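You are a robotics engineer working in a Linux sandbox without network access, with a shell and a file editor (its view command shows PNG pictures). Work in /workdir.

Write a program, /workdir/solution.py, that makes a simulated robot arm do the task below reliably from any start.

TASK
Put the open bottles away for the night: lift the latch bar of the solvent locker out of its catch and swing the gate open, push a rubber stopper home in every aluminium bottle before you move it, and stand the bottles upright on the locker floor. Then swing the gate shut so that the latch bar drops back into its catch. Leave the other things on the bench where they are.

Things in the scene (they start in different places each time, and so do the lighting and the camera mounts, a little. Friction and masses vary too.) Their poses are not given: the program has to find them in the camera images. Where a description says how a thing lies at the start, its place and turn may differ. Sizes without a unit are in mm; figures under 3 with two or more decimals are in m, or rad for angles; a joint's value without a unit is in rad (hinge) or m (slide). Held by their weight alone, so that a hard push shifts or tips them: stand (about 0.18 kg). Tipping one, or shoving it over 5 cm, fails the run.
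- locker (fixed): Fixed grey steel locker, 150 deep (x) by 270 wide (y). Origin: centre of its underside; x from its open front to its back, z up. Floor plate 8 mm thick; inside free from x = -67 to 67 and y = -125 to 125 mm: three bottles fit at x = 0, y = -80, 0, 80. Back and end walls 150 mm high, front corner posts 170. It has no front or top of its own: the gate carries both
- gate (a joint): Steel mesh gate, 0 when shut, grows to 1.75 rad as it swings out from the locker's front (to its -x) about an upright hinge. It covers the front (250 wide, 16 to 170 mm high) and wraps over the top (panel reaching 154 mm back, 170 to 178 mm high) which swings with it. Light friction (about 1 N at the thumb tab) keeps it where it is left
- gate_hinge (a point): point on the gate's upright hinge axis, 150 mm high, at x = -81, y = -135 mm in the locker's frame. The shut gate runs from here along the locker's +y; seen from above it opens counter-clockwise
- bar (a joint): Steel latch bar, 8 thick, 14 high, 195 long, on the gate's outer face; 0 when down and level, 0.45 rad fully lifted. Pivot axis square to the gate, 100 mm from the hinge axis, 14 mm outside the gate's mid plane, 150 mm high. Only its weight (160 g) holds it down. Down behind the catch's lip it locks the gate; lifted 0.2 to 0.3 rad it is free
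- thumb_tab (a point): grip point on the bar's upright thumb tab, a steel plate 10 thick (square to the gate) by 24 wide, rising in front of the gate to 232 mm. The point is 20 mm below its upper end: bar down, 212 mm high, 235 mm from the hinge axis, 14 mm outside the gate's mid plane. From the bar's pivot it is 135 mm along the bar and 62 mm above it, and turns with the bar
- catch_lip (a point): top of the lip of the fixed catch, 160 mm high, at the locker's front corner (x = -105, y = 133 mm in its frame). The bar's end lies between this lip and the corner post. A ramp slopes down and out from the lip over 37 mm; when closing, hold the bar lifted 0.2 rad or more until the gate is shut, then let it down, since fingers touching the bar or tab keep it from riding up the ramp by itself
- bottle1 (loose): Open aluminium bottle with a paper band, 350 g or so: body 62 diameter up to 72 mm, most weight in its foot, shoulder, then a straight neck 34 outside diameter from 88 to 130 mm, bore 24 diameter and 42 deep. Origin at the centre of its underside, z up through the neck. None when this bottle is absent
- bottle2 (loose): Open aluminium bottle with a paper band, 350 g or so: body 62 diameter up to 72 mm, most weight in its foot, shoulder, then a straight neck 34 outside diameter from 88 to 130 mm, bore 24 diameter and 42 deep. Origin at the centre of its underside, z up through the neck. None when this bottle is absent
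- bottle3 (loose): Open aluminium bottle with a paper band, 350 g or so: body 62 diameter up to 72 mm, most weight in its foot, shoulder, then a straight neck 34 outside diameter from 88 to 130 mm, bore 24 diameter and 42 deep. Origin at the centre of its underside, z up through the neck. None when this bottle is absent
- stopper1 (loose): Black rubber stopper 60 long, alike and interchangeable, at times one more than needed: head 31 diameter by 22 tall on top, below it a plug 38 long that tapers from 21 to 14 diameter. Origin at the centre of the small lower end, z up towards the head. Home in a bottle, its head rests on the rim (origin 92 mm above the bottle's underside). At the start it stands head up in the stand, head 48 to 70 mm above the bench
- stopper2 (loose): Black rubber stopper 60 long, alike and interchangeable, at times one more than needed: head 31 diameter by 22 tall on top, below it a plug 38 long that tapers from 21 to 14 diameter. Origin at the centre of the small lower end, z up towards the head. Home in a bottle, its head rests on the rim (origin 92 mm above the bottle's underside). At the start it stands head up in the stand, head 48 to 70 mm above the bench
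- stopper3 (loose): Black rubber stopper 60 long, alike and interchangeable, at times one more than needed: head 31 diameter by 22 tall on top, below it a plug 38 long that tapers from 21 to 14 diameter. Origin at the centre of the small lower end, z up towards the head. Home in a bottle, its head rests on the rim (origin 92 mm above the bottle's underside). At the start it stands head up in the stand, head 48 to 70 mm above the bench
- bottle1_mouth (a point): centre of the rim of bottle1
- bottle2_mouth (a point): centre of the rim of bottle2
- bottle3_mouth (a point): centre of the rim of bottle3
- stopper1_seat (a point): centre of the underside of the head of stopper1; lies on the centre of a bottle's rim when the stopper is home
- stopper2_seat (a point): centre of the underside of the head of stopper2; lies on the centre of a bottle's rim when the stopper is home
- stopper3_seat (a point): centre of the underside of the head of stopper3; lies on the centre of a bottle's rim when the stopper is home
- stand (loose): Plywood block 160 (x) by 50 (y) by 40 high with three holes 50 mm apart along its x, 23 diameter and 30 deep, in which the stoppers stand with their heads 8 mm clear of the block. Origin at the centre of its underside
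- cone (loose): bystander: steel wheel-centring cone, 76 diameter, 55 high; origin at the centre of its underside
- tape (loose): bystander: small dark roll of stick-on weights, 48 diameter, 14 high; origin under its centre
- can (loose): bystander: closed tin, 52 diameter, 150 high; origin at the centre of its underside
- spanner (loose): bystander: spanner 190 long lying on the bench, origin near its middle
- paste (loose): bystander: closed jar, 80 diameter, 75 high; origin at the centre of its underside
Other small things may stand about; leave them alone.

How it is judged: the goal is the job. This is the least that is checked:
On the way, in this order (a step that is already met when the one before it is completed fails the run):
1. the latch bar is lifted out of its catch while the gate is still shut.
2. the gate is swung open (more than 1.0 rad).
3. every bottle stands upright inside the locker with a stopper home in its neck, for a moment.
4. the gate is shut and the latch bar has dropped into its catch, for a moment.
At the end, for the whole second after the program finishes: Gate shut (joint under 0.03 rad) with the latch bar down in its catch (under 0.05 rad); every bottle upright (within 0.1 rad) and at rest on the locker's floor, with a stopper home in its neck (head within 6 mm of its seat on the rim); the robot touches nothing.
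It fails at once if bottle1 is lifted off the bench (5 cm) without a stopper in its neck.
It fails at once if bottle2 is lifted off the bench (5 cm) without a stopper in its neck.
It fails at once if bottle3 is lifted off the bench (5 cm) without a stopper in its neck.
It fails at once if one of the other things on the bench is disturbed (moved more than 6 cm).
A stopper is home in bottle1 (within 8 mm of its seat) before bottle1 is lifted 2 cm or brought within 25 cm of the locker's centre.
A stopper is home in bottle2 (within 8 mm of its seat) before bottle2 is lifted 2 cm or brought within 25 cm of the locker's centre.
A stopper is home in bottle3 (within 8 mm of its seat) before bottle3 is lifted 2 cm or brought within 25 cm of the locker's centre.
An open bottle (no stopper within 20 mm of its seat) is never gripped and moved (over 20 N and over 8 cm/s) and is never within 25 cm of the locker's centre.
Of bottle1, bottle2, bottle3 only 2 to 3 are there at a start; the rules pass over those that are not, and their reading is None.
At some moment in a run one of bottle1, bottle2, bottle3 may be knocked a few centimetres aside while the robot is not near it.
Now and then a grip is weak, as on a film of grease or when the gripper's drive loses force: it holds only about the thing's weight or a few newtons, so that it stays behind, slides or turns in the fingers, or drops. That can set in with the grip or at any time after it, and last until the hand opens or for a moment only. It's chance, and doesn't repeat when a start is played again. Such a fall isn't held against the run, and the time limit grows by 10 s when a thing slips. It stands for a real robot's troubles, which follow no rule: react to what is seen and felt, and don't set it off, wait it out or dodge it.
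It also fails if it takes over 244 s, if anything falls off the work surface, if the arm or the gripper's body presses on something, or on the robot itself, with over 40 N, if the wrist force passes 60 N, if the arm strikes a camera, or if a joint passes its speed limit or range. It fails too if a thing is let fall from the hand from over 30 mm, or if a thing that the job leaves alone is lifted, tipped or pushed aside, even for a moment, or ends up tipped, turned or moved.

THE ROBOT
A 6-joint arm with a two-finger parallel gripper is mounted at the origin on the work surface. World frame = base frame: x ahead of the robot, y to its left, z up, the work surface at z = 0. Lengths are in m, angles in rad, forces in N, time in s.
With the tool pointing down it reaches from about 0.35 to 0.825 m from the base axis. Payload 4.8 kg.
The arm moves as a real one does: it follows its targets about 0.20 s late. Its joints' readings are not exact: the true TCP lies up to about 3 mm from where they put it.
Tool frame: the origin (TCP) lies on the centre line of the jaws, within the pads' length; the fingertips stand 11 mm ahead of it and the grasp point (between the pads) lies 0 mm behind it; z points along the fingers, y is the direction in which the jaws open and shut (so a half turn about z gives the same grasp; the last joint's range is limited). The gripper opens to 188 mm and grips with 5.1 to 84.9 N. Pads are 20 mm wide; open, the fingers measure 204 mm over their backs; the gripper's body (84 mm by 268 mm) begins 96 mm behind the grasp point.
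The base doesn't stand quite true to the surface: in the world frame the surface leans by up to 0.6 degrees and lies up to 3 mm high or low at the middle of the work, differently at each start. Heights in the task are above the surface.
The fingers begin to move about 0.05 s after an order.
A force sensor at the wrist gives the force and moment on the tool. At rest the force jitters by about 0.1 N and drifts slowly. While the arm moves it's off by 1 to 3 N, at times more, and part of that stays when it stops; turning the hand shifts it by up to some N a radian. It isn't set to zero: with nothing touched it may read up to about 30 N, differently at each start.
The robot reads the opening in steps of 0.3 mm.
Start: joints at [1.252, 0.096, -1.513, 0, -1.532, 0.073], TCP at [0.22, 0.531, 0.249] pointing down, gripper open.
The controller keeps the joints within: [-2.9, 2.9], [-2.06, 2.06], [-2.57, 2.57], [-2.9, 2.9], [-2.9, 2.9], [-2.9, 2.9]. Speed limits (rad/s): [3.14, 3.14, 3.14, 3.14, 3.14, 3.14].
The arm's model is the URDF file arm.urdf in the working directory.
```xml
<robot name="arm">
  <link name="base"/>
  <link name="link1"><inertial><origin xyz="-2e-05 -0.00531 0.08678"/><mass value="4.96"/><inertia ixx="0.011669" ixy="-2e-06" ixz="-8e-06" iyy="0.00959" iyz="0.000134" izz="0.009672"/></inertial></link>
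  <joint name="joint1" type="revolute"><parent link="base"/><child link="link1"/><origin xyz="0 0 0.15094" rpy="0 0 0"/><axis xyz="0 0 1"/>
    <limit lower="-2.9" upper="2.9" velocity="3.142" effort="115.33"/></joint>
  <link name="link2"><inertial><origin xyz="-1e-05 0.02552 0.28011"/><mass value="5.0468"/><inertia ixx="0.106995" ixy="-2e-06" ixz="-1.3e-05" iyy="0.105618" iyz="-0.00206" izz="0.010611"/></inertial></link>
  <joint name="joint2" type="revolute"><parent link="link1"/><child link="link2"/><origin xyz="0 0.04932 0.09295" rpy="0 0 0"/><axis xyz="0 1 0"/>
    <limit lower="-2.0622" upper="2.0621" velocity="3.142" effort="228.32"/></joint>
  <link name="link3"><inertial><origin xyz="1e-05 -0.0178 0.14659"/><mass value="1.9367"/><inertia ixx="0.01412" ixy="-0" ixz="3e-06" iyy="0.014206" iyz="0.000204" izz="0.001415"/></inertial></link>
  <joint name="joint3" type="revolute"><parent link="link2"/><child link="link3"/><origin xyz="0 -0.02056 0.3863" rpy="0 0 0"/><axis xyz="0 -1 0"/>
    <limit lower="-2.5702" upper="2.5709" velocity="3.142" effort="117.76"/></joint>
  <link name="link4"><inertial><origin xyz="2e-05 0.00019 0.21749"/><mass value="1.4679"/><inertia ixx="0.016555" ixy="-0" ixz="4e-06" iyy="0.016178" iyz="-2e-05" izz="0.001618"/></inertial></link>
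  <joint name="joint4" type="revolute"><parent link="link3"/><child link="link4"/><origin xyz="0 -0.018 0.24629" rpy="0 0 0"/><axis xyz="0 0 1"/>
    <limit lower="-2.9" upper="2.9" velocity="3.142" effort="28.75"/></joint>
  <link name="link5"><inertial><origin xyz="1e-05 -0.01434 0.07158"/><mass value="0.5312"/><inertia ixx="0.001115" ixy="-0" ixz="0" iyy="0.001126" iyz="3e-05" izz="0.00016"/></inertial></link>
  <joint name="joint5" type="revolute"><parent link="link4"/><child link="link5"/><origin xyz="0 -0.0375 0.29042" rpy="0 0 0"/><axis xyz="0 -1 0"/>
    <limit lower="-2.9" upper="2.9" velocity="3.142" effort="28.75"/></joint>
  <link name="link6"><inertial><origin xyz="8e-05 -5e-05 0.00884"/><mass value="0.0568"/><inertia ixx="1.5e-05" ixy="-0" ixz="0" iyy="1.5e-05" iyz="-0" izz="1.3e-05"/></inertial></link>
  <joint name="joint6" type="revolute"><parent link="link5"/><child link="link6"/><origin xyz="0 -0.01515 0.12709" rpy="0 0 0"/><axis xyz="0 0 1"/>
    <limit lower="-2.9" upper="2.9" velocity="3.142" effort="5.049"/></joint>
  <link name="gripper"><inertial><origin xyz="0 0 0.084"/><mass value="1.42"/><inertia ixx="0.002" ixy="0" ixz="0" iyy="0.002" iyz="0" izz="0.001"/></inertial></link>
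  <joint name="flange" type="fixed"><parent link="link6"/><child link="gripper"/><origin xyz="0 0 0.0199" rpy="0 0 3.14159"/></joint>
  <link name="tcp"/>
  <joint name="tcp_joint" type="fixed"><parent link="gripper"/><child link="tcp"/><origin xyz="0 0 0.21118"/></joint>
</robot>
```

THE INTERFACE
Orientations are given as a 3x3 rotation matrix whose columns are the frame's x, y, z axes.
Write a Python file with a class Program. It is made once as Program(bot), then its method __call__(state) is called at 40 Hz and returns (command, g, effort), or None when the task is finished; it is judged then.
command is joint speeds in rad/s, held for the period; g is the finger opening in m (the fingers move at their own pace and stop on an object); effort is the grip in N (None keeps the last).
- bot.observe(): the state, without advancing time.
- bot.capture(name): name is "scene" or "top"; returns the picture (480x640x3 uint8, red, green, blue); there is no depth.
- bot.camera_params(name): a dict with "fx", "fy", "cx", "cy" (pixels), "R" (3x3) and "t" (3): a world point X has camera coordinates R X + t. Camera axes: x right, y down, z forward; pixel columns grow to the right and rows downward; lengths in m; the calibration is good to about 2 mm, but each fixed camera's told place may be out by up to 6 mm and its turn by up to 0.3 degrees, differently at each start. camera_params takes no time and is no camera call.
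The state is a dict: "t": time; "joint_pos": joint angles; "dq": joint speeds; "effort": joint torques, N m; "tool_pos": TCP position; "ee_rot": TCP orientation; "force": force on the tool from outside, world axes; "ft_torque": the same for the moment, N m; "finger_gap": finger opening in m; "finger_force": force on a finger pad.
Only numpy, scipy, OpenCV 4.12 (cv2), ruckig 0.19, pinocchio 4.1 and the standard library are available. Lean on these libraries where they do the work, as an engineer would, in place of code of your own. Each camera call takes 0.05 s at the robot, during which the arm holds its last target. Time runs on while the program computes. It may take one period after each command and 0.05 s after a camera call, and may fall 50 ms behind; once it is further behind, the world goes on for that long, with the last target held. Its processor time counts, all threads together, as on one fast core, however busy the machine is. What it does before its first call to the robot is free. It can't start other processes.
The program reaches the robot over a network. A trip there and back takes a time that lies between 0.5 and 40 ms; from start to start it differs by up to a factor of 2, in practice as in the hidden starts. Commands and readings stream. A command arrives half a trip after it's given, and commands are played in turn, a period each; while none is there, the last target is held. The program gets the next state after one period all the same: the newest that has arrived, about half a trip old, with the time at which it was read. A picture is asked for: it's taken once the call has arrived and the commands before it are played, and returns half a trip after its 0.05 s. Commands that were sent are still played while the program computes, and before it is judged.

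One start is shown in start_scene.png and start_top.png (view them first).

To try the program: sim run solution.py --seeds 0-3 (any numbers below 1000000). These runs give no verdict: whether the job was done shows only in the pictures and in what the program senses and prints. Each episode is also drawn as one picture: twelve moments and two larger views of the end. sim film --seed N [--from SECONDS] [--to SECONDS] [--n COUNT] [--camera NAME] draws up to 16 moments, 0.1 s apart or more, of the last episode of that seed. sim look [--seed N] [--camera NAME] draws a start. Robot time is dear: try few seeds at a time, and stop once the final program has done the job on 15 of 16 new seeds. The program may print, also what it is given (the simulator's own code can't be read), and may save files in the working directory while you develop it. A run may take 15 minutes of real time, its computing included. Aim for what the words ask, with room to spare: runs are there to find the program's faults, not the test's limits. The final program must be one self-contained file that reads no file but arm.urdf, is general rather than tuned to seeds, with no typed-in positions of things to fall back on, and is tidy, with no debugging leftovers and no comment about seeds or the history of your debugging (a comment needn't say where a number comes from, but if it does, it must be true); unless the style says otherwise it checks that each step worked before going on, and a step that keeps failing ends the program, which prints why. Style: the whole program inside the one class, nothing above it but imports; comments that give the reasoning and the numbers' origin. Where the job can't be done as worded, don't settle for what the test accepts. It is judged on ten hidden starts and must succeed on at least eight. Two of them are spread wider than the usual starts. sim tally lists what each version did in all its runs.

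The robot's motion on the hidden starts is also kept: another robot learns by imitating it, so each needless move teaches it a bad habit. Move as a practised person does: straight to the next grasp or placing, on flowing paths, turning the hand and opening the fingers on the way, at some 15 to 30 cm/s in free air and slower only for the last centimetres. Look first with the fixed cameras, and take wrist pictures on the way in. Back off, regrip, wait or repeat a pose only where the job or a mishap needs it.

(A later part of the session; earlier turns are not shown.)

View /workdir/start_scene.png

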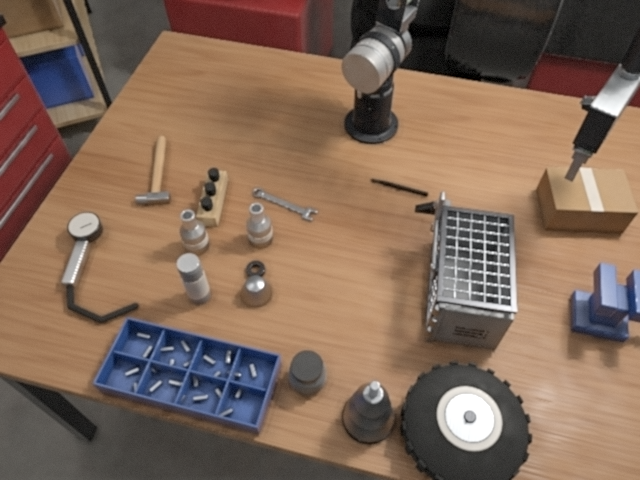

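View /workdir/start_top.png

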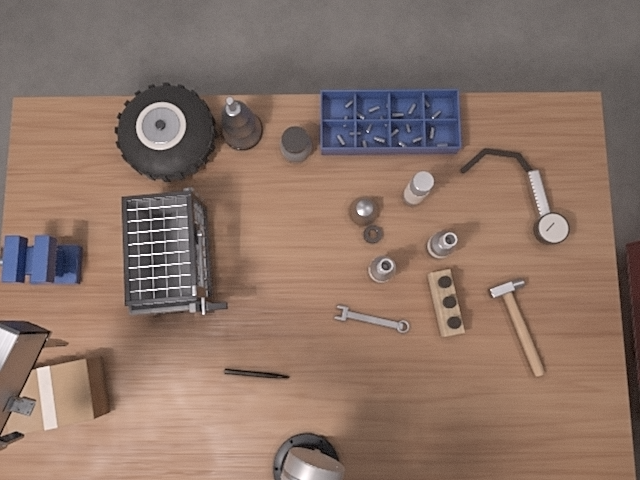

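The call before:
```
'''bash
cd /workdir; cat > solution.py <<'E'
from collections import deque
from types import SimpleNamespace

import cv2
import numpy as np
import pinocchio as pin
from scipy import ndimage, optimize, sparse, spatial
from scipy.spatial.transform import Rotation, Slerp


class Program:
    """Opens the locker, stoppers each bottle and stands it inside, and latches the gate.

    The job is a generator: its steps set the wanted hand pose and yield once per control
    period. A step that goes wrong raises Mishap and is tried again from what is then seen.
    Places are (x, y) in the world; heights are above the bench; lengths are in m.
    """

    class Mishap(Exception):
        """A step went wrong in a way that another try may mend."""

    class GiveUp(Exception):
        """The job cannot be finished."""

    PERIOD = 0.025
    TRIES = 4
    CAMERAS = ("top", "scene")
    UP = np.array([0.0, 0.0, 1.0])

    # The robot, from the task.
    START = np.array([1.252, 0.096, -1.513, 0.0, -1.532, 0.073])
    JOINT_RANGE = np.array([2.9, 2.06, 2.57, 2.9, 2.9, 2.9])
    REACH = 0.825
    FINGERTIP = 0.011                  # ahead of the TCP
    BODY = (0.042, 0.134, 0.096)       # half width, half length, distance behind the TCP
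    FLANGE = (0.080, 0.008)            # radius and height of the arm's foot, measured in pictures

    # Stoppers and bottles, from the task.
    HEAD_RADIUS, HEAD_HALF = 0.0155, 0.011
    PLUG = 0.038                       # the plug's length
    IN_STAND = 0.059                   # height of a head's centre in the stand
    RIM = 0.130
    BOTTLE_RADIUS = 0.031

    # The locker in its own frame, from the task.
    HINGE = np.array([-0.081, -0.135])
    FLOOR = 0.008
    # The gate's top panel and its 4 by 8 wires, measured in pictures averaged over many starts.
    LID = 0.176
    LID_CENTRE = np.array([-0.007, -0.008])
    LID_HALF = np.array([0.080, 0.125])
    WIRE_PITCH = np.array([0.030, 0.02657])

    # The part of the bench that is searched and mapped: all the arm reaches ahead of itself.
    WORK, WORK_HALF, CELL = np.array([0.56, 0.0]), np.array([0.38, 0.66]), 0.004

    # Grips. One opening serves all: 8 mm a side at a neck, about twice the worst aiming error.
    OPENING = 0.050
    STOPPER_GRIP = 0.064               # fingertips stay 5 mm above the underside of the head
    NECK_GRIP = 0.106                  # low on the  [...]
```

        positions = np.stack([np.interp(ticks, times, column) for column in points.T], -1)
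        for self.pos, self.rot in zip(positions, Slerp(times, rots)(ticks).as_matrix()):
            yield
        if not end_speed:
            yield from self.arrive()

    def shift(self, way, speed):
        return self.follow(self.rounded(np.array([self.pos, self.pos + way]), 0.002),
                           self.rot, speed)

    def arrive(self):
        """Waits for the lagging arm; when it presses on something it never quite arrives."""
        for _ in range(14):
            if np.linalg.norm(self.state["tool_pos"] - self.pos) < 0.002:
                return
            yield

    def wait(self, seconds):
        for _ in range(round(seconds / self.PERIOD)):
            yield

    def close(self, grip, look_at=()):
        """Shuts the fingers until they stop. Meanwhile there is time for a glance."""
        self.opening, self.grip = 0.0, grip
        yield
        self.glance(look_at)
        gaps = deque(maxlen=3)
        for _ in range(40):
            yield
            gaps.append(self.state["finger_gap"])
            if len(gaps) == 3 and np.ptp(gaps) < 0.0005 and gaps[-1] < self.OPENING - 0.003:
                return

    def release(self, look_at=()):
        self.opening = self.OPENING
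        yield
        self.glance(look_at, stoppers=bool(look_at))
        for _ in range(20):
            yield
            if self.state["finger_gap"] > self.OPENING - 0.008:
                return

    def wrench(self, periods):
        """Force and moment over the last periods; the median passes over jolts."""
        return np.median(list(self.wrenches)[-periods:], axis=0)

    # ------------------------------------------------------------------ geometry

    def forward(self, q):
        pin.framesForwardKinematics(self.model, self.data, q)
        frame = self.data.oMf[self.tcp]
        return frame.translation.copy(), frame.rotation.copy()

    def inverse(self, pos, rot, q, rounds=3):
        for _ in range(rounds):
            at, turned = self.forward(q)
            jacobian = pin.computeFrameJacobian(self.model, self.data, q, self.tcp,
                                                pin.LOCAL_WORLD_ALIGNED)
            error = np.r_[pos - at, pin.log3(rot @ turned.T)]
            step = np.linalg.solve(jacobian.T @ jacobian + 1e-5 * np.eye(6), jacobian.T @ error)
            q = q + step / max(1.0, np.abs(step).max() / 0.4)
        return q

    @staticmethod
    def hand(heading, tilt=0.0):
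        """The hand pointing down with its x along `heading`, then tipped that way by `tilt`."""
        return Rotation.from_euler("ZXY", (heading, np.pi, tilt)).as_matrix()

    @staticmethod
    def heading(rot):
        return np.arctan2(rot[0, 1], -rot[1, 1])

    @staticmethod
    def handy(heading):
        """Of a heading and its opposite, which give the same grasp, the one facing forward."""
        return (heading + np.pi / 2) % np.pi - np.pi / 2

    @staticmethod
    def turn(angle):
        return np.array([[np.cos(angle), -np.sin(angle)], [np.sin(angle), np.cos(angle)]])

    @staticmethod
    def apart(a, b):
        return np.linalg.norm(np.asarray(a)[..., :2] - np.asarray(b)[..., :2], axis=-1)

    @staticmethod
    def still_to_go(points):
        return np.r_[np.cumsum(np.linalg.norm(np.diff(points, axis=0), axis=1)[::-1])[::-1], 0]

    @staticmethod
    def box(x0, x1, y0, y1):
        return np.array([(x0, y0), (x1, y0), (x1, y1), (x0, y1)])

    @staticmethod
    def circle(radius, count=24):
        angles = np.arange(count) * 2 * np.pi / count
        return radius * np.c_[np.cos(angles), np.sin(angles), np.zeros(count)]

    def above(self, xy, height, bench=None):
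        """World points at a height above places on the slightly leaning bench."""
        level, *slope = self.bench if bench is None else bench
        xy = np.asarray(xy, float)[..., :2]
        return np.concatenate([xy, (level + (xy - self.WORK) @ slope + height)[..., None]], -1)

    def from_locker(self, local):
        return self.locker[:2] + np.asarray(local) @ self.turn(self.locker[2]).T

    def in_locker(self, xy):
        return (np.asarray(xy)[..., :2] - self.locker[:2]) @ self.turn(self.locker[2])

    def on_gate(self, back_along, angle):
        return self.from_locker(self.HINGE + np.asarray(back_along) @ self.turn(angle).T)

    def lying_pose(self, xy, heading, dip):
        """Centre of the head of a lying stopper, and the direction of its plug."""
        axis = np.append(np.cos(dip) * self.turn(heading)[:, 0], -np.sin(dip))
        height = self.HEAD_RADIUS * np.cos(dip) + self.HEAD_HALF * np.sin(dip)
        return self.above(xy, height), axis

    # ------------------------------------------------------------------ looking

    def survey(self):
        """Finds everything in both cameras, and trues the cameras and the bench by it."""
        pictures = self.first_pictures = {name: self.look(name) for name in self.CAMERAS}
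        top, scene = pictures["top"], pictures["scene"]
        feet = {name: self.find_flange(picture) for name, picture in pictures.items()}
        self.adjust(feet, [])

        lids = [self.find_lid(top)]
        lids.append(self.refine_lid(scene, lids[0], 0.010))
        marks = [(self.LID, *(lid[:2] + self.turn(lid[2]) @ (0, y) for lid in lids))
                 for y in (0.07, -0.07)]
        # The top view proposes and the other confirms; real ones score 0.65 and 0.3 at least.
        for height in (self.RIM, self.IN_STAND):
            for xy in self.round_things(top, height):
                if np.hypot(*xy) < self.REACH and self.apart(xy, lids[0]) > 0.22:
                    (a, sure), (b, confirmed) = (self.find(top, xy, height, 0.004),
                                                 self.find(scene, xy, height, 0.012))
                    if sure > 0.55 and confirmed > 0.22:
                        marks.append((height, a, b))
        places = self.adjust(feet, marks)
        self.bottles = [SimpleNamespace(xy=xy, stoppered=False, felt=np.zeros(2))
                        for xy, mark in zip(places, marks) if mark[0] == self.RIM]
        heads = [xy for xy, mark in zip(places, marks) if mark[0] == self.IN_STAND]
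        self.stoppers = [xy for xy in heads if np.sum(self.apart(heads, xy) < 0.11) > 1]
        self.holes = list(self.stoppers)
        if not 2 <= len(self.bottles) <= min(3, len(self.stoppers)):
            raise self.GiveUp(f"{len(self.bottles)} bottles and {len(self.stoppers)} stoppers "
                              "are seen, which does not fit the task")

        # The lid looks alike from both sides; the locker's front is the side to the bottles.
        centre, (x, y) = (places[0] + places[1]) / 2, places[0] - places[1]
        yaw = np.arctan2(-x, y)
        yaw += np.pi * (self.turn(yaw)[:, 0] @ (self.bottles[0].xy - centre) > 0)
        self.locker = np.append(centre - self.turn(yaw) @ self.LID_CENTRE, yaw)
        self.locker_seen = self.locker.copy()
        x, y = np.linalg.svd(self.holes - np.mean(self.holes, 0))[2][0]
        self.stand_heading = np.arctan2(y, x)
        self.clutter = self.map_clutter(pictures)

    def adjust(self, feet, marks):
        """Bundle adjustment of both cameras' poses, the bench's plane and the marks' places.

        The arm's foot ties the cameras to the arm. A mark is its height and its place as
        each camera saw it. The priors are half of the largest errors that the task names.
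        """
        heights = np.array([mark[0] for mark in marks])
        seen = [np.reshape([mark[k] for mark in marks], (-1, 2)) for k in (1, 2)]
        pixels = [self.project(self.cameras[name], self.above(xy, heights))
                  for name, xy in zip(self.CAMERAS, seen)]
        priors = np.r_[np.tile(np.repeat((0.003, 0.0026), 3), 2), 0.0015, 0.005, 0.005]

        def cameras(v):
            for name, (shift, twist) in zip(self.CAMERAS, v[:12].reshape(2, 2, 3)):
                told = self.told[name]
                rot = pin.exp3(twist) @ told["R"]
                yield name, {**told, "R": rot, "t": rot @ (told["R"].T @ told["t"] - shift)}

        def misfit(v):
            points = self.above(v[15:].reshape(-1, 2), heights, v[12:15])
            parts = [v[:15] / priors]
            for (name, camera), measured in zip(cameras(v), pixels):
                parts += [(self.project(camera, points) - measured).ravel() / 0.25,
                          (self.project(camera, np.zeros(3)) - feet[name]) / 0.4]
            return np.concatenate(parts)

        v = optimize.least_squares(misfit, np.r_[np.zeros(15), seen[0].ravel()], x_scale=0.003,
                                   loss="soft_l1", f_scale=2.0, max_nfev=15).x
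        self.cameras, self.bench = dict(cameras(v)), v[12:15]
        return v[15:].reshape(-1, 2)

    def map_clutter(self, pictures):
        """Heights of the things to be left alone: space in which neither camera sees wood."""
        levels = np.arange(1, 17) * 0.01
        solid = np.array([np.all([self.rectify(p.solid, p, level, self.CELL) > 0.5
                                  for p in pictures.values()], axis=0) for level in levels])
        # Two things' outlines also cross in mid air; what is real has something under it.
        supported = solid & (np.cumsum(solid, 0) > 0.5 * np.arange(1, 17)[:, None, None])
        heights = np.float32((supported * levels[:, None, None]).max(0))
        known = np.zeros_like(heights)
        self.draw(known, self.from_locker(self.box(-0.16, 0.09, -0.16, 0.16)), 1)
        for xy in [b.xy for b in self.bottles] + self.stoppers:
            self.draw_disc(known, xy, 0.042, 1)
        heights = cv2.morphologyEx(heights * (1 - known), cv2.MORPH_OPEN, np.ones((2, 2)))
        # Polished flanks mirror the wood and go unseen, so give everything a skirt.
        heights = np.maximum(heights, self.widen(np.minimum(heights, 0.055), 0.010))
        # The plywood stand is the colour of the bench; it is known by its stoppers.
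        length = 0.080 + 0.025 * (3 - len(self.holes))
        block = self.box(-length, length, -0.025, 0.025) @ self.turn(self.stand_heading).T
        self.draw(heights, np.mean(self.holes, 0) + block, 0.040)
        return heights

    def glance(self, bottles, pictures=None, stoppers=False):
        """Brings places up to date from whatever the arm does not hide: bottles get knocked."""
        may_capture, pictures = pictures is None, dict(pictures or {})

        def update(xy, height, reach, others):
            for name in self.CAMERAS:
                if (may_capture or name in pictures) and not self.hidden(
                        name, self.above(xy, height), self.state["joint_pos"]):
                    if name not in pictures:
                        pictures[name] = self.look(name)
                    for distance, enough in ((0.004, 0.25), (reach, 0.28)):
                        found, score = self.find(pictures[name], xy, height, distance, others)
                        if score > enough * (1.8 if name == "top" else 1):
                            return self.find(pictures[name], found, height, 0.004)[0]
            return xy

        for bottle in bottles:
            others = [b.xy for b in self.bottles if b is not bottle]
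            bottle.xy = update(bottle.xy, self.top_of(bottle), 0.07, others)
        if stoppers:
            self.stoppers = [update(xy, self.IN_STAND, 0.015, []) for xy in self.stoppers]

    def top_of(self, bottle):
        """Height of what a bottle is known by: its mouth, or the middle of its stopper's head."""
        if not bottle.stoppered:
            return self.RIM
        return self.RIM + self.HEAD_HALF + self.FLOOR * self.inside(bottle)

    def take_stock(self):
        """After a mishap: gets the arm out of the way and sees how things stand."""
        spot, self.doubt = self.doubt, None
        yield from self.step_aside(spot)
        pictures = [self.look(name) for name in self.CAMERAS]
        self.gate = self.gate_angle(pictures[0], self.gate)

        def in_both(xy, height, reach, others=()):
            first, sure = self.find(pictures[0], xy, height, reach, others)
            second, confirmed = self.find(pictures[1], first, height, 0.006)
            return first, min(sure / 1.8, confirmed)

        for bottle in self.bottles:
            others = [b.xy for b in self.bottles if b is not bottle]
            views = []
            for bottle.stoppered in (False, True):
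                views.append((*in_both(bottle.xy, self.top_of(bottle), 0.09, others),
                              bottle.stoppered))
            xy, score, bottle.stoppered = max(views, key=lambda view: view[1])
            if score > 0.2:
                bottle.xy = xy
            elif self.apart(bottle.xy, spot) < 0.15:
                raise self.GiveUp("a bottle is no longer seen standing")
        heads = [in_both(xy, self.IN_STAND, 0.015) for xy in self.holes]
        self.stoppers = [xy for xy, score in heads if score > 0.3]
        lost = len(self.holes) - len(self.stoppers) - sum(b.stoppered for b in self.bottles)
        self.strays = self.find_strays(pictures, lost)

    def step_aside(self, spot):
        """Swings the hand just so far that both cameras see the bench around a spot."""
        around = self.above(spot + self.circle(0.10, 8)[:, :2], 0.1)
        rot = self.hand(self.heading(self.rot))
        choices = []
        for swing in np.arange(-1.2, 1.21, 0.15):
            bearing = np.arctan2(spot[1], spot[0]) + swing
            if abs(bearing) < 1.1:
                pos = np.append(0.48 * self.turn(bearing)[:, 0], 0.28)
                q = self.inverse(pos, self.hand(0.0), self.START, 15)
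                blind = sum(self.hidden(name, p, q) for name in self.CAMERAS for p in around)
                choices.append((blind + abs(swing), pos))
        yield from self.travel(min(choices, key=lambda c: c[0])[1], self.hand(0.0))

    def hidden(self, name, point, q):
        """Whether the arm, taken as a string of balls, is between a camera and a point."""
        pos, rot = self.forward(q)
        shoulder, elbow, wrist = (self.data.oMi[k].translation for k in (2, 3, 5))
        body, across = pos - 0.14 * rot[:, 2], 0.10 * rot[:, 1]
        links = ((body - across, body + across, 0.075), (body, wrist, 0.06),
                 (wrist, elbow, 0.10), (elbow, shoulder, 0.10), (pos, body, 0.005))
        camera = self.cameras[name]
        sight = -camera["R"].T @ camera["t"] - point
        sight /= np.linalg.norm(sight)
        return any(np.linalg.norm(np.cross(np.linspace(a, b, 8) - point, sight), axis=1).min()
                   < radius for a, b, radius in links)

    # ------------------------------------------------------------------ picture work

    def look(self, name):
        """A picture as logarithms, so that differences are contrasts under any light."""
        soft = cv2.GaussianBlur(np.float32(self.bot.capture(name)), (0, 0), 0.6)
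        red, blue = np.log(soft[..., 0] + 20), np.log(soft[..., 2] + 20)
        picture = SimpleNamespace(name=name, red=red, blue=blue)
        # Most of the work area is bare wood. Steel, aluminium and rubber are far greyer.
        wood_red, wood_tint = (np.median(self.rectify(image, picture, 0.0, 0.02))
                               for image in (red, red - blue))
        tint = (red - blue) / wood_tint
        picture.grey = np.clip(2 - 2.5 * np.abs(tint), 0, 1)
        picture.solid = np.float32((tint < 0.62) | (red < wood_red - 0.8))
        return picture

    @staticmethod
    def project(camera, points):
        local = points @ camera["R"].T + camera["t"]
        return (local[..., :2] / local[..., 2:] * (camera["fx"], camera["fy"])
                + (camera["cx"], camera["cy"]))

    def homography(self, picture, height):
        """The map from places at a height above the bench to pixels."""
        corners = self.WORK + self.box(-0.2, 0.2, -0.2, 0.2)
        pixels = self.project(self.cameras[picture.name], self.above(corners, height))
        return cv2.getPerspectiveTransform(np.float32(corners), np.float32(pixels))

    def rectify(self, image, picture, height, cell):
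        """The work area as if seen from straight above at one height, indexed [x, y]."""
        x, y = self.WORK - self.WORK_HALF
        warp = self.homography(picture, height) @ [[0, cell, x], [cell, 0, y], [0, 0, 1]]
        rows, columns = np.round(2 * self.WORK_HALF / cell).astype(int) + 1
        return cv2.warpPerspective(image, warp, (columns, rows), borderMode=cv2.BORDER_REPLICATE,
                                   flags=cv2.INTER_LINEAR | cv2.WARP_INVERSE_MAP)

    def peaks(self, score, cell, count):
        """Places of the best peaks, 30 mm or more apart, in a rectified view."""
        tops = np.argwhere(score == ndimage.maximum_filter(score, int(0.06 / cell)))
        best = tops[np.argsort(-score[tuple(tops.T)])[:count]]
        return best * cell + self.WORK - self.WORK_HALF

    @staticmethod
    def sample(image, pixels):
        return cv2.remap(image, np.float32(pixels), None, cv2.INTER_LINEAR,
                         borderMode=cv2.BORDER_REPLICATE)

    def slide(self, image, bright, dark, reach, weight=None, barred=()):
        """Slides a pattern of pixel pairs to where each `bright` one best outshines its `dark`
        partner. Returns the shift and the mean contrast, with strong pairs capped so that
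        the whole pattern counts. Shifts within 12 pixels of a `barred` one are left out."""
        best = np.zeros(2)
        for span, step in ((reach, 0.5 if reach < 8 else 1.0), (0.7, 0.1)):
            steps = np.arange(-span, span + 1e-6, step)
            shifts = best + np.stack(np.meshgrid(steps, steps), -1).reshape(-1, 1, 2)
            votes = np.arctan(2 * (self.sample(image, bright + shifts)
                                   - self.sample(image, dark + shifts)))
            if weight is not None:
                votes *= self.sample(weight, bright + shifts) * self.sample(weight, dark + shifts)
            scores = votes.mean(1)
            for shift in barred:
                scores[self.apart(shifts[:, 0], shift) < 12] = 0
            best = shifts[scores.argmax(), 0]
        return best, scores.max()

    def outline(self, camera, points, count=40, behind=None):
        """Pixels just outside and just inside the outline of a convex body, but for the part
        that is covered by the convex body `behind`."""
        hull = cv2.convexHull(np.float32(self.project(camera, points)))[:, 0].astype(float)
        loop = np.vstack([hull, hull[0]])
        along = self.still_to_go(loop[::-1])[::-1]
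        steps = np.linspace(0, along[-1], count, endpoint=False)
        edge = np.stack([np.interp(steps, along, column) for column in loop.T], -1)
        outward = (np.roll(edge, -1, 0) - np.roll(edge, 1, 0)) @ self.turn(np.pi / 2)
        outward /= np.linalg.norm(outward, axis=1, keepdims=True)
        free = np.ones(count, bool)
        if behind is not None:
            cover = cv2.convexHull(np.float32(self.project(camera, behind)))
            free = np.array([cv2.pointPolygonTest(cover, p, True) < -0.5 for p in edge + outward])
        return (edge + outward)[free], (edge - outward)[free]

    def stopper_shape(self, centre, axis):
        """Points on the head and on the plug of a stopper, its plug pointing along `axis`."""
        frame = Rotation.align_vectors(axis, self.UP)[0].as_matrix()
        half = self.HEAD_HALF
        rings = [centre + (self.circle(radius) + (0, 0, along)) @ frame.T
                 for radius, along in ((self.HEAD_RADIUS, -half), (self.HEAD_RADIUS, half),
                                       (0.0105, half), (0.007, half + self.PLUG))]
        return np.vstack(rings[:2]), np.vstack(rings[2:])

    def shifted(self, picture, point, shift):
        """Where a point is, at its height, if it shows `shift` pixels off."""
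        pixel = self.project(self.cameras[picture.name], point) + shift
        warp = self.homography(picture, point[2] - self.above(point, 0.0)[2])
        x, y, w = np.linalg.solve(warp, np.append(pixel, 1))
        return np.array([x, y]) / w

    def find(self, picture, xy, height, reach, others=()):
        """Place and score of the mouth (if height is RIM) or upright stopper head near xy."""
        camera, centre = self.cameras[picture.name], self.above(xy, height)
        if height == self.RIM:
            # The rim, 12 to 17 mm in radius, is lighter than the bore, and both are grey.
            pattern = [self.project(camera, centre + self.circle(r)) for r in (0.0145, 0.0085)]
            image, weight = picture.blue, picture.grey
        else:
            pattern = self.outline(camera, self.stopper_shape(centre, -self.UP)[0])
            image, weight = picture.red, None
        barred = [self.project(camera, self.above(other, height)) - self.project(camera, centre)
                  for other in others]
        # A pixel spans about 2.5 mm at the work.
        shift, score = self.slide(image, *pattern, reach / 0.0025, weight, barred)
        return self.shifted(picture, centre, shift), score

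    def round_things(self, picture, height):
        """Candidates for mouths (if height is RIM) or heads: dark cores ringed by light."""
        cell = 0.002
        image, ring, core = ((picture.blue, 0.0145, 5) if height == self.RIM
                             else (picture.red, 0.024, 9))
        view = self.rectify(image, picture, height, cell)
        around = np.sort([np.roll(view, tuple(offset), (0, 1)) for offset in
                          np.round(self.circle(ring / cell, 12)[:, :2]).astype(int)], axis=0)
        score = around[:4].mean(0) - cv2.dilate(view, np.ones((core, core)))
        return self.peaks(score, cell, 30 if height == self.RIM else 10)

    def tip_error(self, picture, tip):
        """How far beside its reckoned place the held stopper's tip is seen."""
        centre = tip + (self.HEAD_HALF + self.PLUG) * self.UP
        head, plug = self.stopper_shape(centre, -self.UP)
        pattern = self.outline(self.cameras[picture.name], plug, 60, head)
        shift, score = self.slide(picture.red, *pattern, 4)
        return self.shifted(picture, tip, shift) - tip[:2] if score > 0.3 else np.zeros(2)

    def find_strays(self, pictures, count):
        """Stoppers lying on the bench: new dark patches in both views that have their shape."""
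        if count <= 0:
            return []
        darker = np.min([self.rectify(self.first_pictures[p.name].red - p.red, p,
                                      self.HEAD_RADIUS, self.CELL) for p in pictures], axis=0)
        fits = []
        for xy in self.peaks(cv2.blur(darker, (5, 5)), self.CELL, count + 3):
            poses = [(h, 0.1) for h in np.arange(0, 2 * np.pi, 0.26)]
            best = max((self.fit_stray(pictures, xy, *pose, 7) for pose in poses),
                       key=lambda fit: fit.score)
            # It lies on its head's side, or dips by 0.22 rad to rest on its tip as well.
            poses = [(best.heading + turn, dip) for turn in np.arange(-0.2, 0.21, 0.04)
                     for dip in (0.0, 0.22)]
            fits.append(max((self.fit_stray(pictures, best.xy, *pose, 2) for pose in poses),
                            key=lambda fit: fit.score))
        return [fit for fit in sorted(fits, key=lambda fit: -fit.score)[:count] if fit.score > 0.4]

    def fit_stray(self, pictures, xy, heading, dip, reach):
        scores = []
        for picture in pictures:
            camera = self.cameras[picture.name]
            centre, axis = self.lying_pose(xy, heading, dip)
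            head, plug = self.stopper_shape(centre, axis)
            pattern = np.hstack([self.outline(camera, head, 30, plug),
                                 self.outline(camera, plug, 30, head)])
            shift, score = self.slide(picture.red, *pattern, 0.5 if scores else reach)
            if not scores:
                xy = self.shifted(picture, centre, shift)
            scores.append(score)
        return SimpleNamespace(xy=xy, heading=heading, dip=dip, score=np.mean(scores))

    def find_flange(self, picture):
        """Pixel of the world's origin, from the outline of the arm's dark round foot."""
        camera, (radius, height) = self.told[picture.name], self.FLANGE
        ring = self.circle(radius, 48)
        bright, dark = self.outline(camera, np.vstack([ring, ring + height * self.UP]), 90)
        origin, column = self.project(camera, np.array([0 * self.UP, 0.1 * self.UP]))
        # Leave out what the picture's edge cuts off and what the arm's column covers.
        cosine = ((bright - origin) @ (column - origin)
                  / self.apart(bright, origin) / self.apart(column, origin))
        shows = (bright[:, 1] < len(picture.red) - 6) & (cosine < 0.45)
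        return origin + self.slide(picture.red, bright[shows], dark[shows], 7)[0]

    def lid_scores(self, picture, poses):
        """How well the gate's top panel fits at each pose (x, y of its centre, yaw)."""
        def lattice(columns, rows):
            steps = [np.arange(n) - (n - 1) / 2 for n in (columns, rows)]
            return np.stack(np.meshgrid(*steps), -1).reshape(-1, 2) * self.WIRE_PITCH @ (1, 1j)

        def at(image, local):
            places = np.complex64(poses[:, :2] @ [[1], [1j]] + np.exp(1j * poses[:, 2:]) * local)
            return self.sample(image, cv2.perspectiveTransform(
                places.view(np.float32).reshape(len(poses), -1, 2), warp))

        warp = self.homography(picture, self.LID)
        # Wires, between their crossings, are lighter than what lies 5 mm to either side.
        wires = np.r_[lattice(4, 9), lattice(5, 8)]
        aside = 0.005 * np.r_[np.ones(36), 1j * np.ones(40)]
        on = at(picture.blue, wires)
        scores = sum(np.arctan((on - at(picture.blue, wires + way * aside)) / 0.3).mean(1)
                     for way in (1, -1)) / 2
        # The wires alone fit nearly as well one pitch off; the grey frame's edge does not.
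        half_x, half_y = self.LID_HALF
        edge = np.r_[half_x + 1j * np.linspace(-0.11, 0.11, 12),
                     1j * half_y + np.linspace(-0.06, 0.06, 6)]
        outward = 0.006 * np.r_[np.ones(12), 1j * np.ones(6)]
        for way in (1, -1):
            scores += 0.25 * (at(picture.grey, way * (edge - outward))
                              - at(picture.grey, way * (edge + outward))).mean(1)
        return scores

    def best_lid(self, picture, pose, dx, dy, dyaw):
        steps = np.stack(np.meshgrid(dx, dy, dyaw), -1).reshape(-1, 3)
        poses = pose + np.c_[steps[:, :2] @ self.turn(pose[2]).T, steps[:, 2]]
        return poses[self.lid_scores(picture, poses).argmax()]

    def refine_lid(self, picture, pose, reach):
        for span, step, turn in ((reach, 0.002, 0.015), (0.002, 0.0007, 0.006),
                                 (0.0006, 0.0002, 0.002)):
            steps = np.arange(-span, span + 1e-6, step)
            pose = self.best_lid(picture, pose, steps, steps, (-turn, 0, turn))
        return pose

    def find_lid(self, picture):
        """Pose of the gate's top panel: the largest patch of fine grey detail on the bench."""
        detail = np.minimum(np.abs(picture.blue - cv2.GaussianBlur(picture.blue, (0, 0), 2)), 0.15)
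        detail = cv2.blur(detail * cv2.erode(picture.grey, np.ones((3, 3))), (5, 5))
        view = cv2.GaussianBlur(self.rectify(detail, picture, self.LID, 0.01), (0, 0), 6,
                                borderType=cv2.BORDER_CONSTANT)
        pose = np.append(self.peaks(view, 0.01, 1)[0], 0.0)
        # Lock on to the wires at any turn, then hop from wire to wire to find the middle.
        within_pitch, hops = np.arange(-0.015, 0.015, 0.004), np.arange(-3, 4)
        pose = self.best_lid(picture, pose, within_pitch, within_pitch, np.arange(0, np.pi, 0.03))
        for _ in range(2):
            pose = self.refine_lid(picture, pose, 0.004)
            pose = self.best_lid(picture, pose, *np.outer(self.WIRE_PITCH, hops), 0)
        return self.refine_lid(picture, pose, 0.002)

    def gate_angle(self, picture, expected=0.0):
        """The gate's angle, within 0.3 rad of the expected one, from its top panel."""
        angles = np.arange(max(expected - 0.3, 0.0), expected + 0.3, 0.003)
        centres = [self.on_gate(self.LID_CENTRE - self.HINGE, angle) for angle in angles]
        poses = np.c_[centres, self.locker[2] + angles] + self.locker_seen - self.locker
        scores = self.lid_scores(picture, poses)
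        return angles[scores.argmax()]
E
cat > dev/off.py <<'E'
import sys,os; sys.path.insert(0,'/workdir'); os.chdir('/workdir')
from util import *
from solution import Program
import time
np.set_printoptions(linewidth=200,suppress=True)
class Bot:
    def __init__(s,d): s.d=d
    def capture(s,n): return s.d[n][0]
    def camera_params(s,n): return s.d[n+'_p']
def start(i):
    d=load(i);p=Program(Bot(d)); p.state=d['state']; p.q=p.START; p.pos,p.rot=p.forward(p.q); p.survey(); return p
def mapimg(H):
    c=cv2.applyColorMap(np.uint8(np.clip(H/.2,0,1)*255),cv2.COLORMAP_JET)[...,::-1].copy(); c[H==0]=255; return c
if __name__=='__main__':
  tiles=[]
  for i in range(int(sys.argv[1]),int(sys.argv[2])):
    t=time.process_time()
    try: p=start(i)
    except Program.GiveUp as e: print(i,e); continue
    a,w=p.plan_opening()
    P=p.first_pictures
    print(i,p.locker.round(3),len(p.bottles),len(p.stoppers),'open',round(a,2),len(w),'t',round(time.process_time()-t,2),'gate',[round(p.gate_angle(P[n]),3) for n in P],
      [[round(float(p.find(P[n],b.xy,p.RIM,.003)[1]),2) for n in P] for b in p.bottles],'res',[round(1000*float(p.apart(p.find(P['scene'],b.xy,p.RIM,.003)[0],b.xy)),1) for b in p.bottles])
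    tr=[]
    for b in w:
        pl=p.parking_place(b); p.pos=p.above(b.xy,.1); tr.append(p.carry_route(b,pl)); b.xy=pl; b.stoppered=True
    p.gate=p.plan_opening()[0]; im=cv2.resize(mapimg(p.height_map()),None,fx=1.45,fy=1.45,interpolation=0)
    for b in sorted(p.bottles,key=lambda b:(not b.stoppered,p.apart(b.xy,p.locker))):
        pl=p.locker_place(); p.pos=p.above(b.xy,.1); tr.append(p.carry_route(b,pl)); b.xy=pl; b.stoppered=True
    print('    lifts',[round(float(l.max()),3) for _,l in tr])
    for k,l in tr:
        for q,h in zip(p.cell_index(k)*1.45,l): cv2.circle(im,(int(q[1]),int(q[0])),0 if h<.03 else 1 if h<.1 else 2,(0,0,0) if h<.05 else (255,0,255),-1)
    im=im[::-1,::-1].copy(); cv2.putText(im,str(i),(5,270),0,.8,(0,0,0),2); tiles.append(im)
  while len(tiles)%4: tiles.append(tiles[0]*0)
  save('/tmp/a.png',np.vstack([np.hstack(tiles[k:k+4]) for k in range(0,len(tiles),4)]))
E
cd dev; python3 off.py 0 16
```

View /tmp/a.png

```text
0 [0.519 0.335 1.451] 2 3 open 1.5 1 t 1.76 gate [np.float64(0.0), np.float64(0.0)] [[0.94, 0.45], [1.06, 0.42]] res [0.2, 0.3]
    lifts [0.025, 0.07, 0.035]
1 [0.469 0.399 1.677] 2 3 open 1.5 0 t 1.56 gate [np.float64(0.0), np.float64(0.0)] [[1.01, 0.54], [0.95, 0.34]] res [0.3, 0.7]
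    lifts [0.025, 0.025]
2 [0.547 0.256 1.472] 3 3 open 1.5 0 t 1.36 gate [np.float64(0.0), np.float64(0.0)] [[1.05, 0.58], [1.0, 0.64], [1.05, 0.55]] res [0.3, 0.3, 0.7]
    lifts [0.055, 0.055, 0.055]
3 [0.444 0.391 1.591] 3 3 open 1.5 0 t 1.23 gate [np.float64(0.0), np.float64(0.0)] [[0.92, 0.47], [0.91, 0.48], [0.97, 0.38]] res [0.0, 0.5, 0.3]
    lifts [0.042, 0.035, 0.042]
4 [0.521 0.311 1.47 ] 3 3 open 1.5 1 t 1.27 gate [np.float64(0.0), np.float64(0.0)] [[1.02, 0.61], [0.95, 0.78], [1.0, 0.75]] res [0.3, 0.3, 0.0]
    lifts [0.025, 0.025, 0.065, 0.025]
5 [0.523 0.359 1.52 ] 2 3 open 1.5 0 t 1.61 gate [np.float64(0.0), np.float64(0.0)] [[0.96, 0.58], [0.96, 0.62]] res [0.2, 0.3]
    lifts [0.055, 0.055]
6 [0.549 0.266 1.545] 3 3 open 1.5 2 t 1.29 gate [np.float64(0.0), np.float64(0.0)] [[0.89, 0.62], [0.88, 0.74], [0.95, 0.7]] res [0.4, 0.3, 0.0]
    lifts [0.025, 0.025, 0.055, 0.055, 0.055]
7 [0.456 0.424 1.502] 3 3 open 1.5 0 t 1.07 gate [np.float64(0.0), np.float64(0.0)] [[1.15, 0.45], [1.08, 0.44], [0.99, 0.4]] res [0.3, 0.0, 0.4]
    lifts [0.042, 0.025, 0.025]
8 [0.532 0.266 1.636] 3 3 open 1.5 1 t 1.4 gate [np.float64(0.0), np.float64(0.0)] [[1.04, 0.53], [0.99, 0.66], [1.0, 0.66]] res [0.3, 0.0, 0.0]
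    lifts [0.025, 0.1, 0.025, 0.025]
9 [0.523 0.345 1.636] 3 3 open 1.5 0 t 1.13 gate [np.float64(0.0), np.float64(0.0)] [[1.0, 0.55], [1.03, 0.41], [0.97, 0.41]] res [0.3, 0.3, 0.3]
    lifts [0.042, 0.025, 0.025]
10 [0.551 0.262 1.486] 3 3 open 1.5 0 t 1.33 gate [np.float64(0.0), np.float64(0.0)] [[0.94, 0.5], [0.95, 0.5], [1.02, 0.39]] res [0.6, 0.2, 0.3]
    lifts [0.025, 0.045, 0.025]
11 [0.451 0.398 1.458] 2 3 open 1.5 0 t 1.2 gate [np.float64(0.0), np.float64(0.0)] [[0.9, 0.79], [0.99, 0.8]] res [0.0, 0.2]
    lifts [0.065, 0.065]
12 [0.444 0.439 1.493] 3 3 open 1.5 0 t 1.14 gate [np.float64(0.0), np.float64(0.0)] [[1.13, 0.4], [1.03, 0.37], [1.03, 0.33]] res [0.0, 0.4, 0.3]
    lifts [0.042, 0.055, 0.025]
13 [0.522 0.349 1.511] 3 3 open 1.5 0 t 1.39 gate [np.float64(0.0), np.float64(0.0)] [[0.91, 0.44], [0.86, 0.57], [0.99, 0.44]] res [0.3, 0.0, 0.0]
    lifts [0.025, 0.045, 0.045]
14 3 bottles and 2 stoppers are seen, which does not fit the task
15 [0.529 0.353 1.46 ] 2 3 open 1.5 0 t 1.46 gate [np.float64(0.0), np.float64(0.0)] [[1.09, 0.48], [1.04, 0.36]] res [0.4, 0.4]
    lifts [0.025, 0.025]
```

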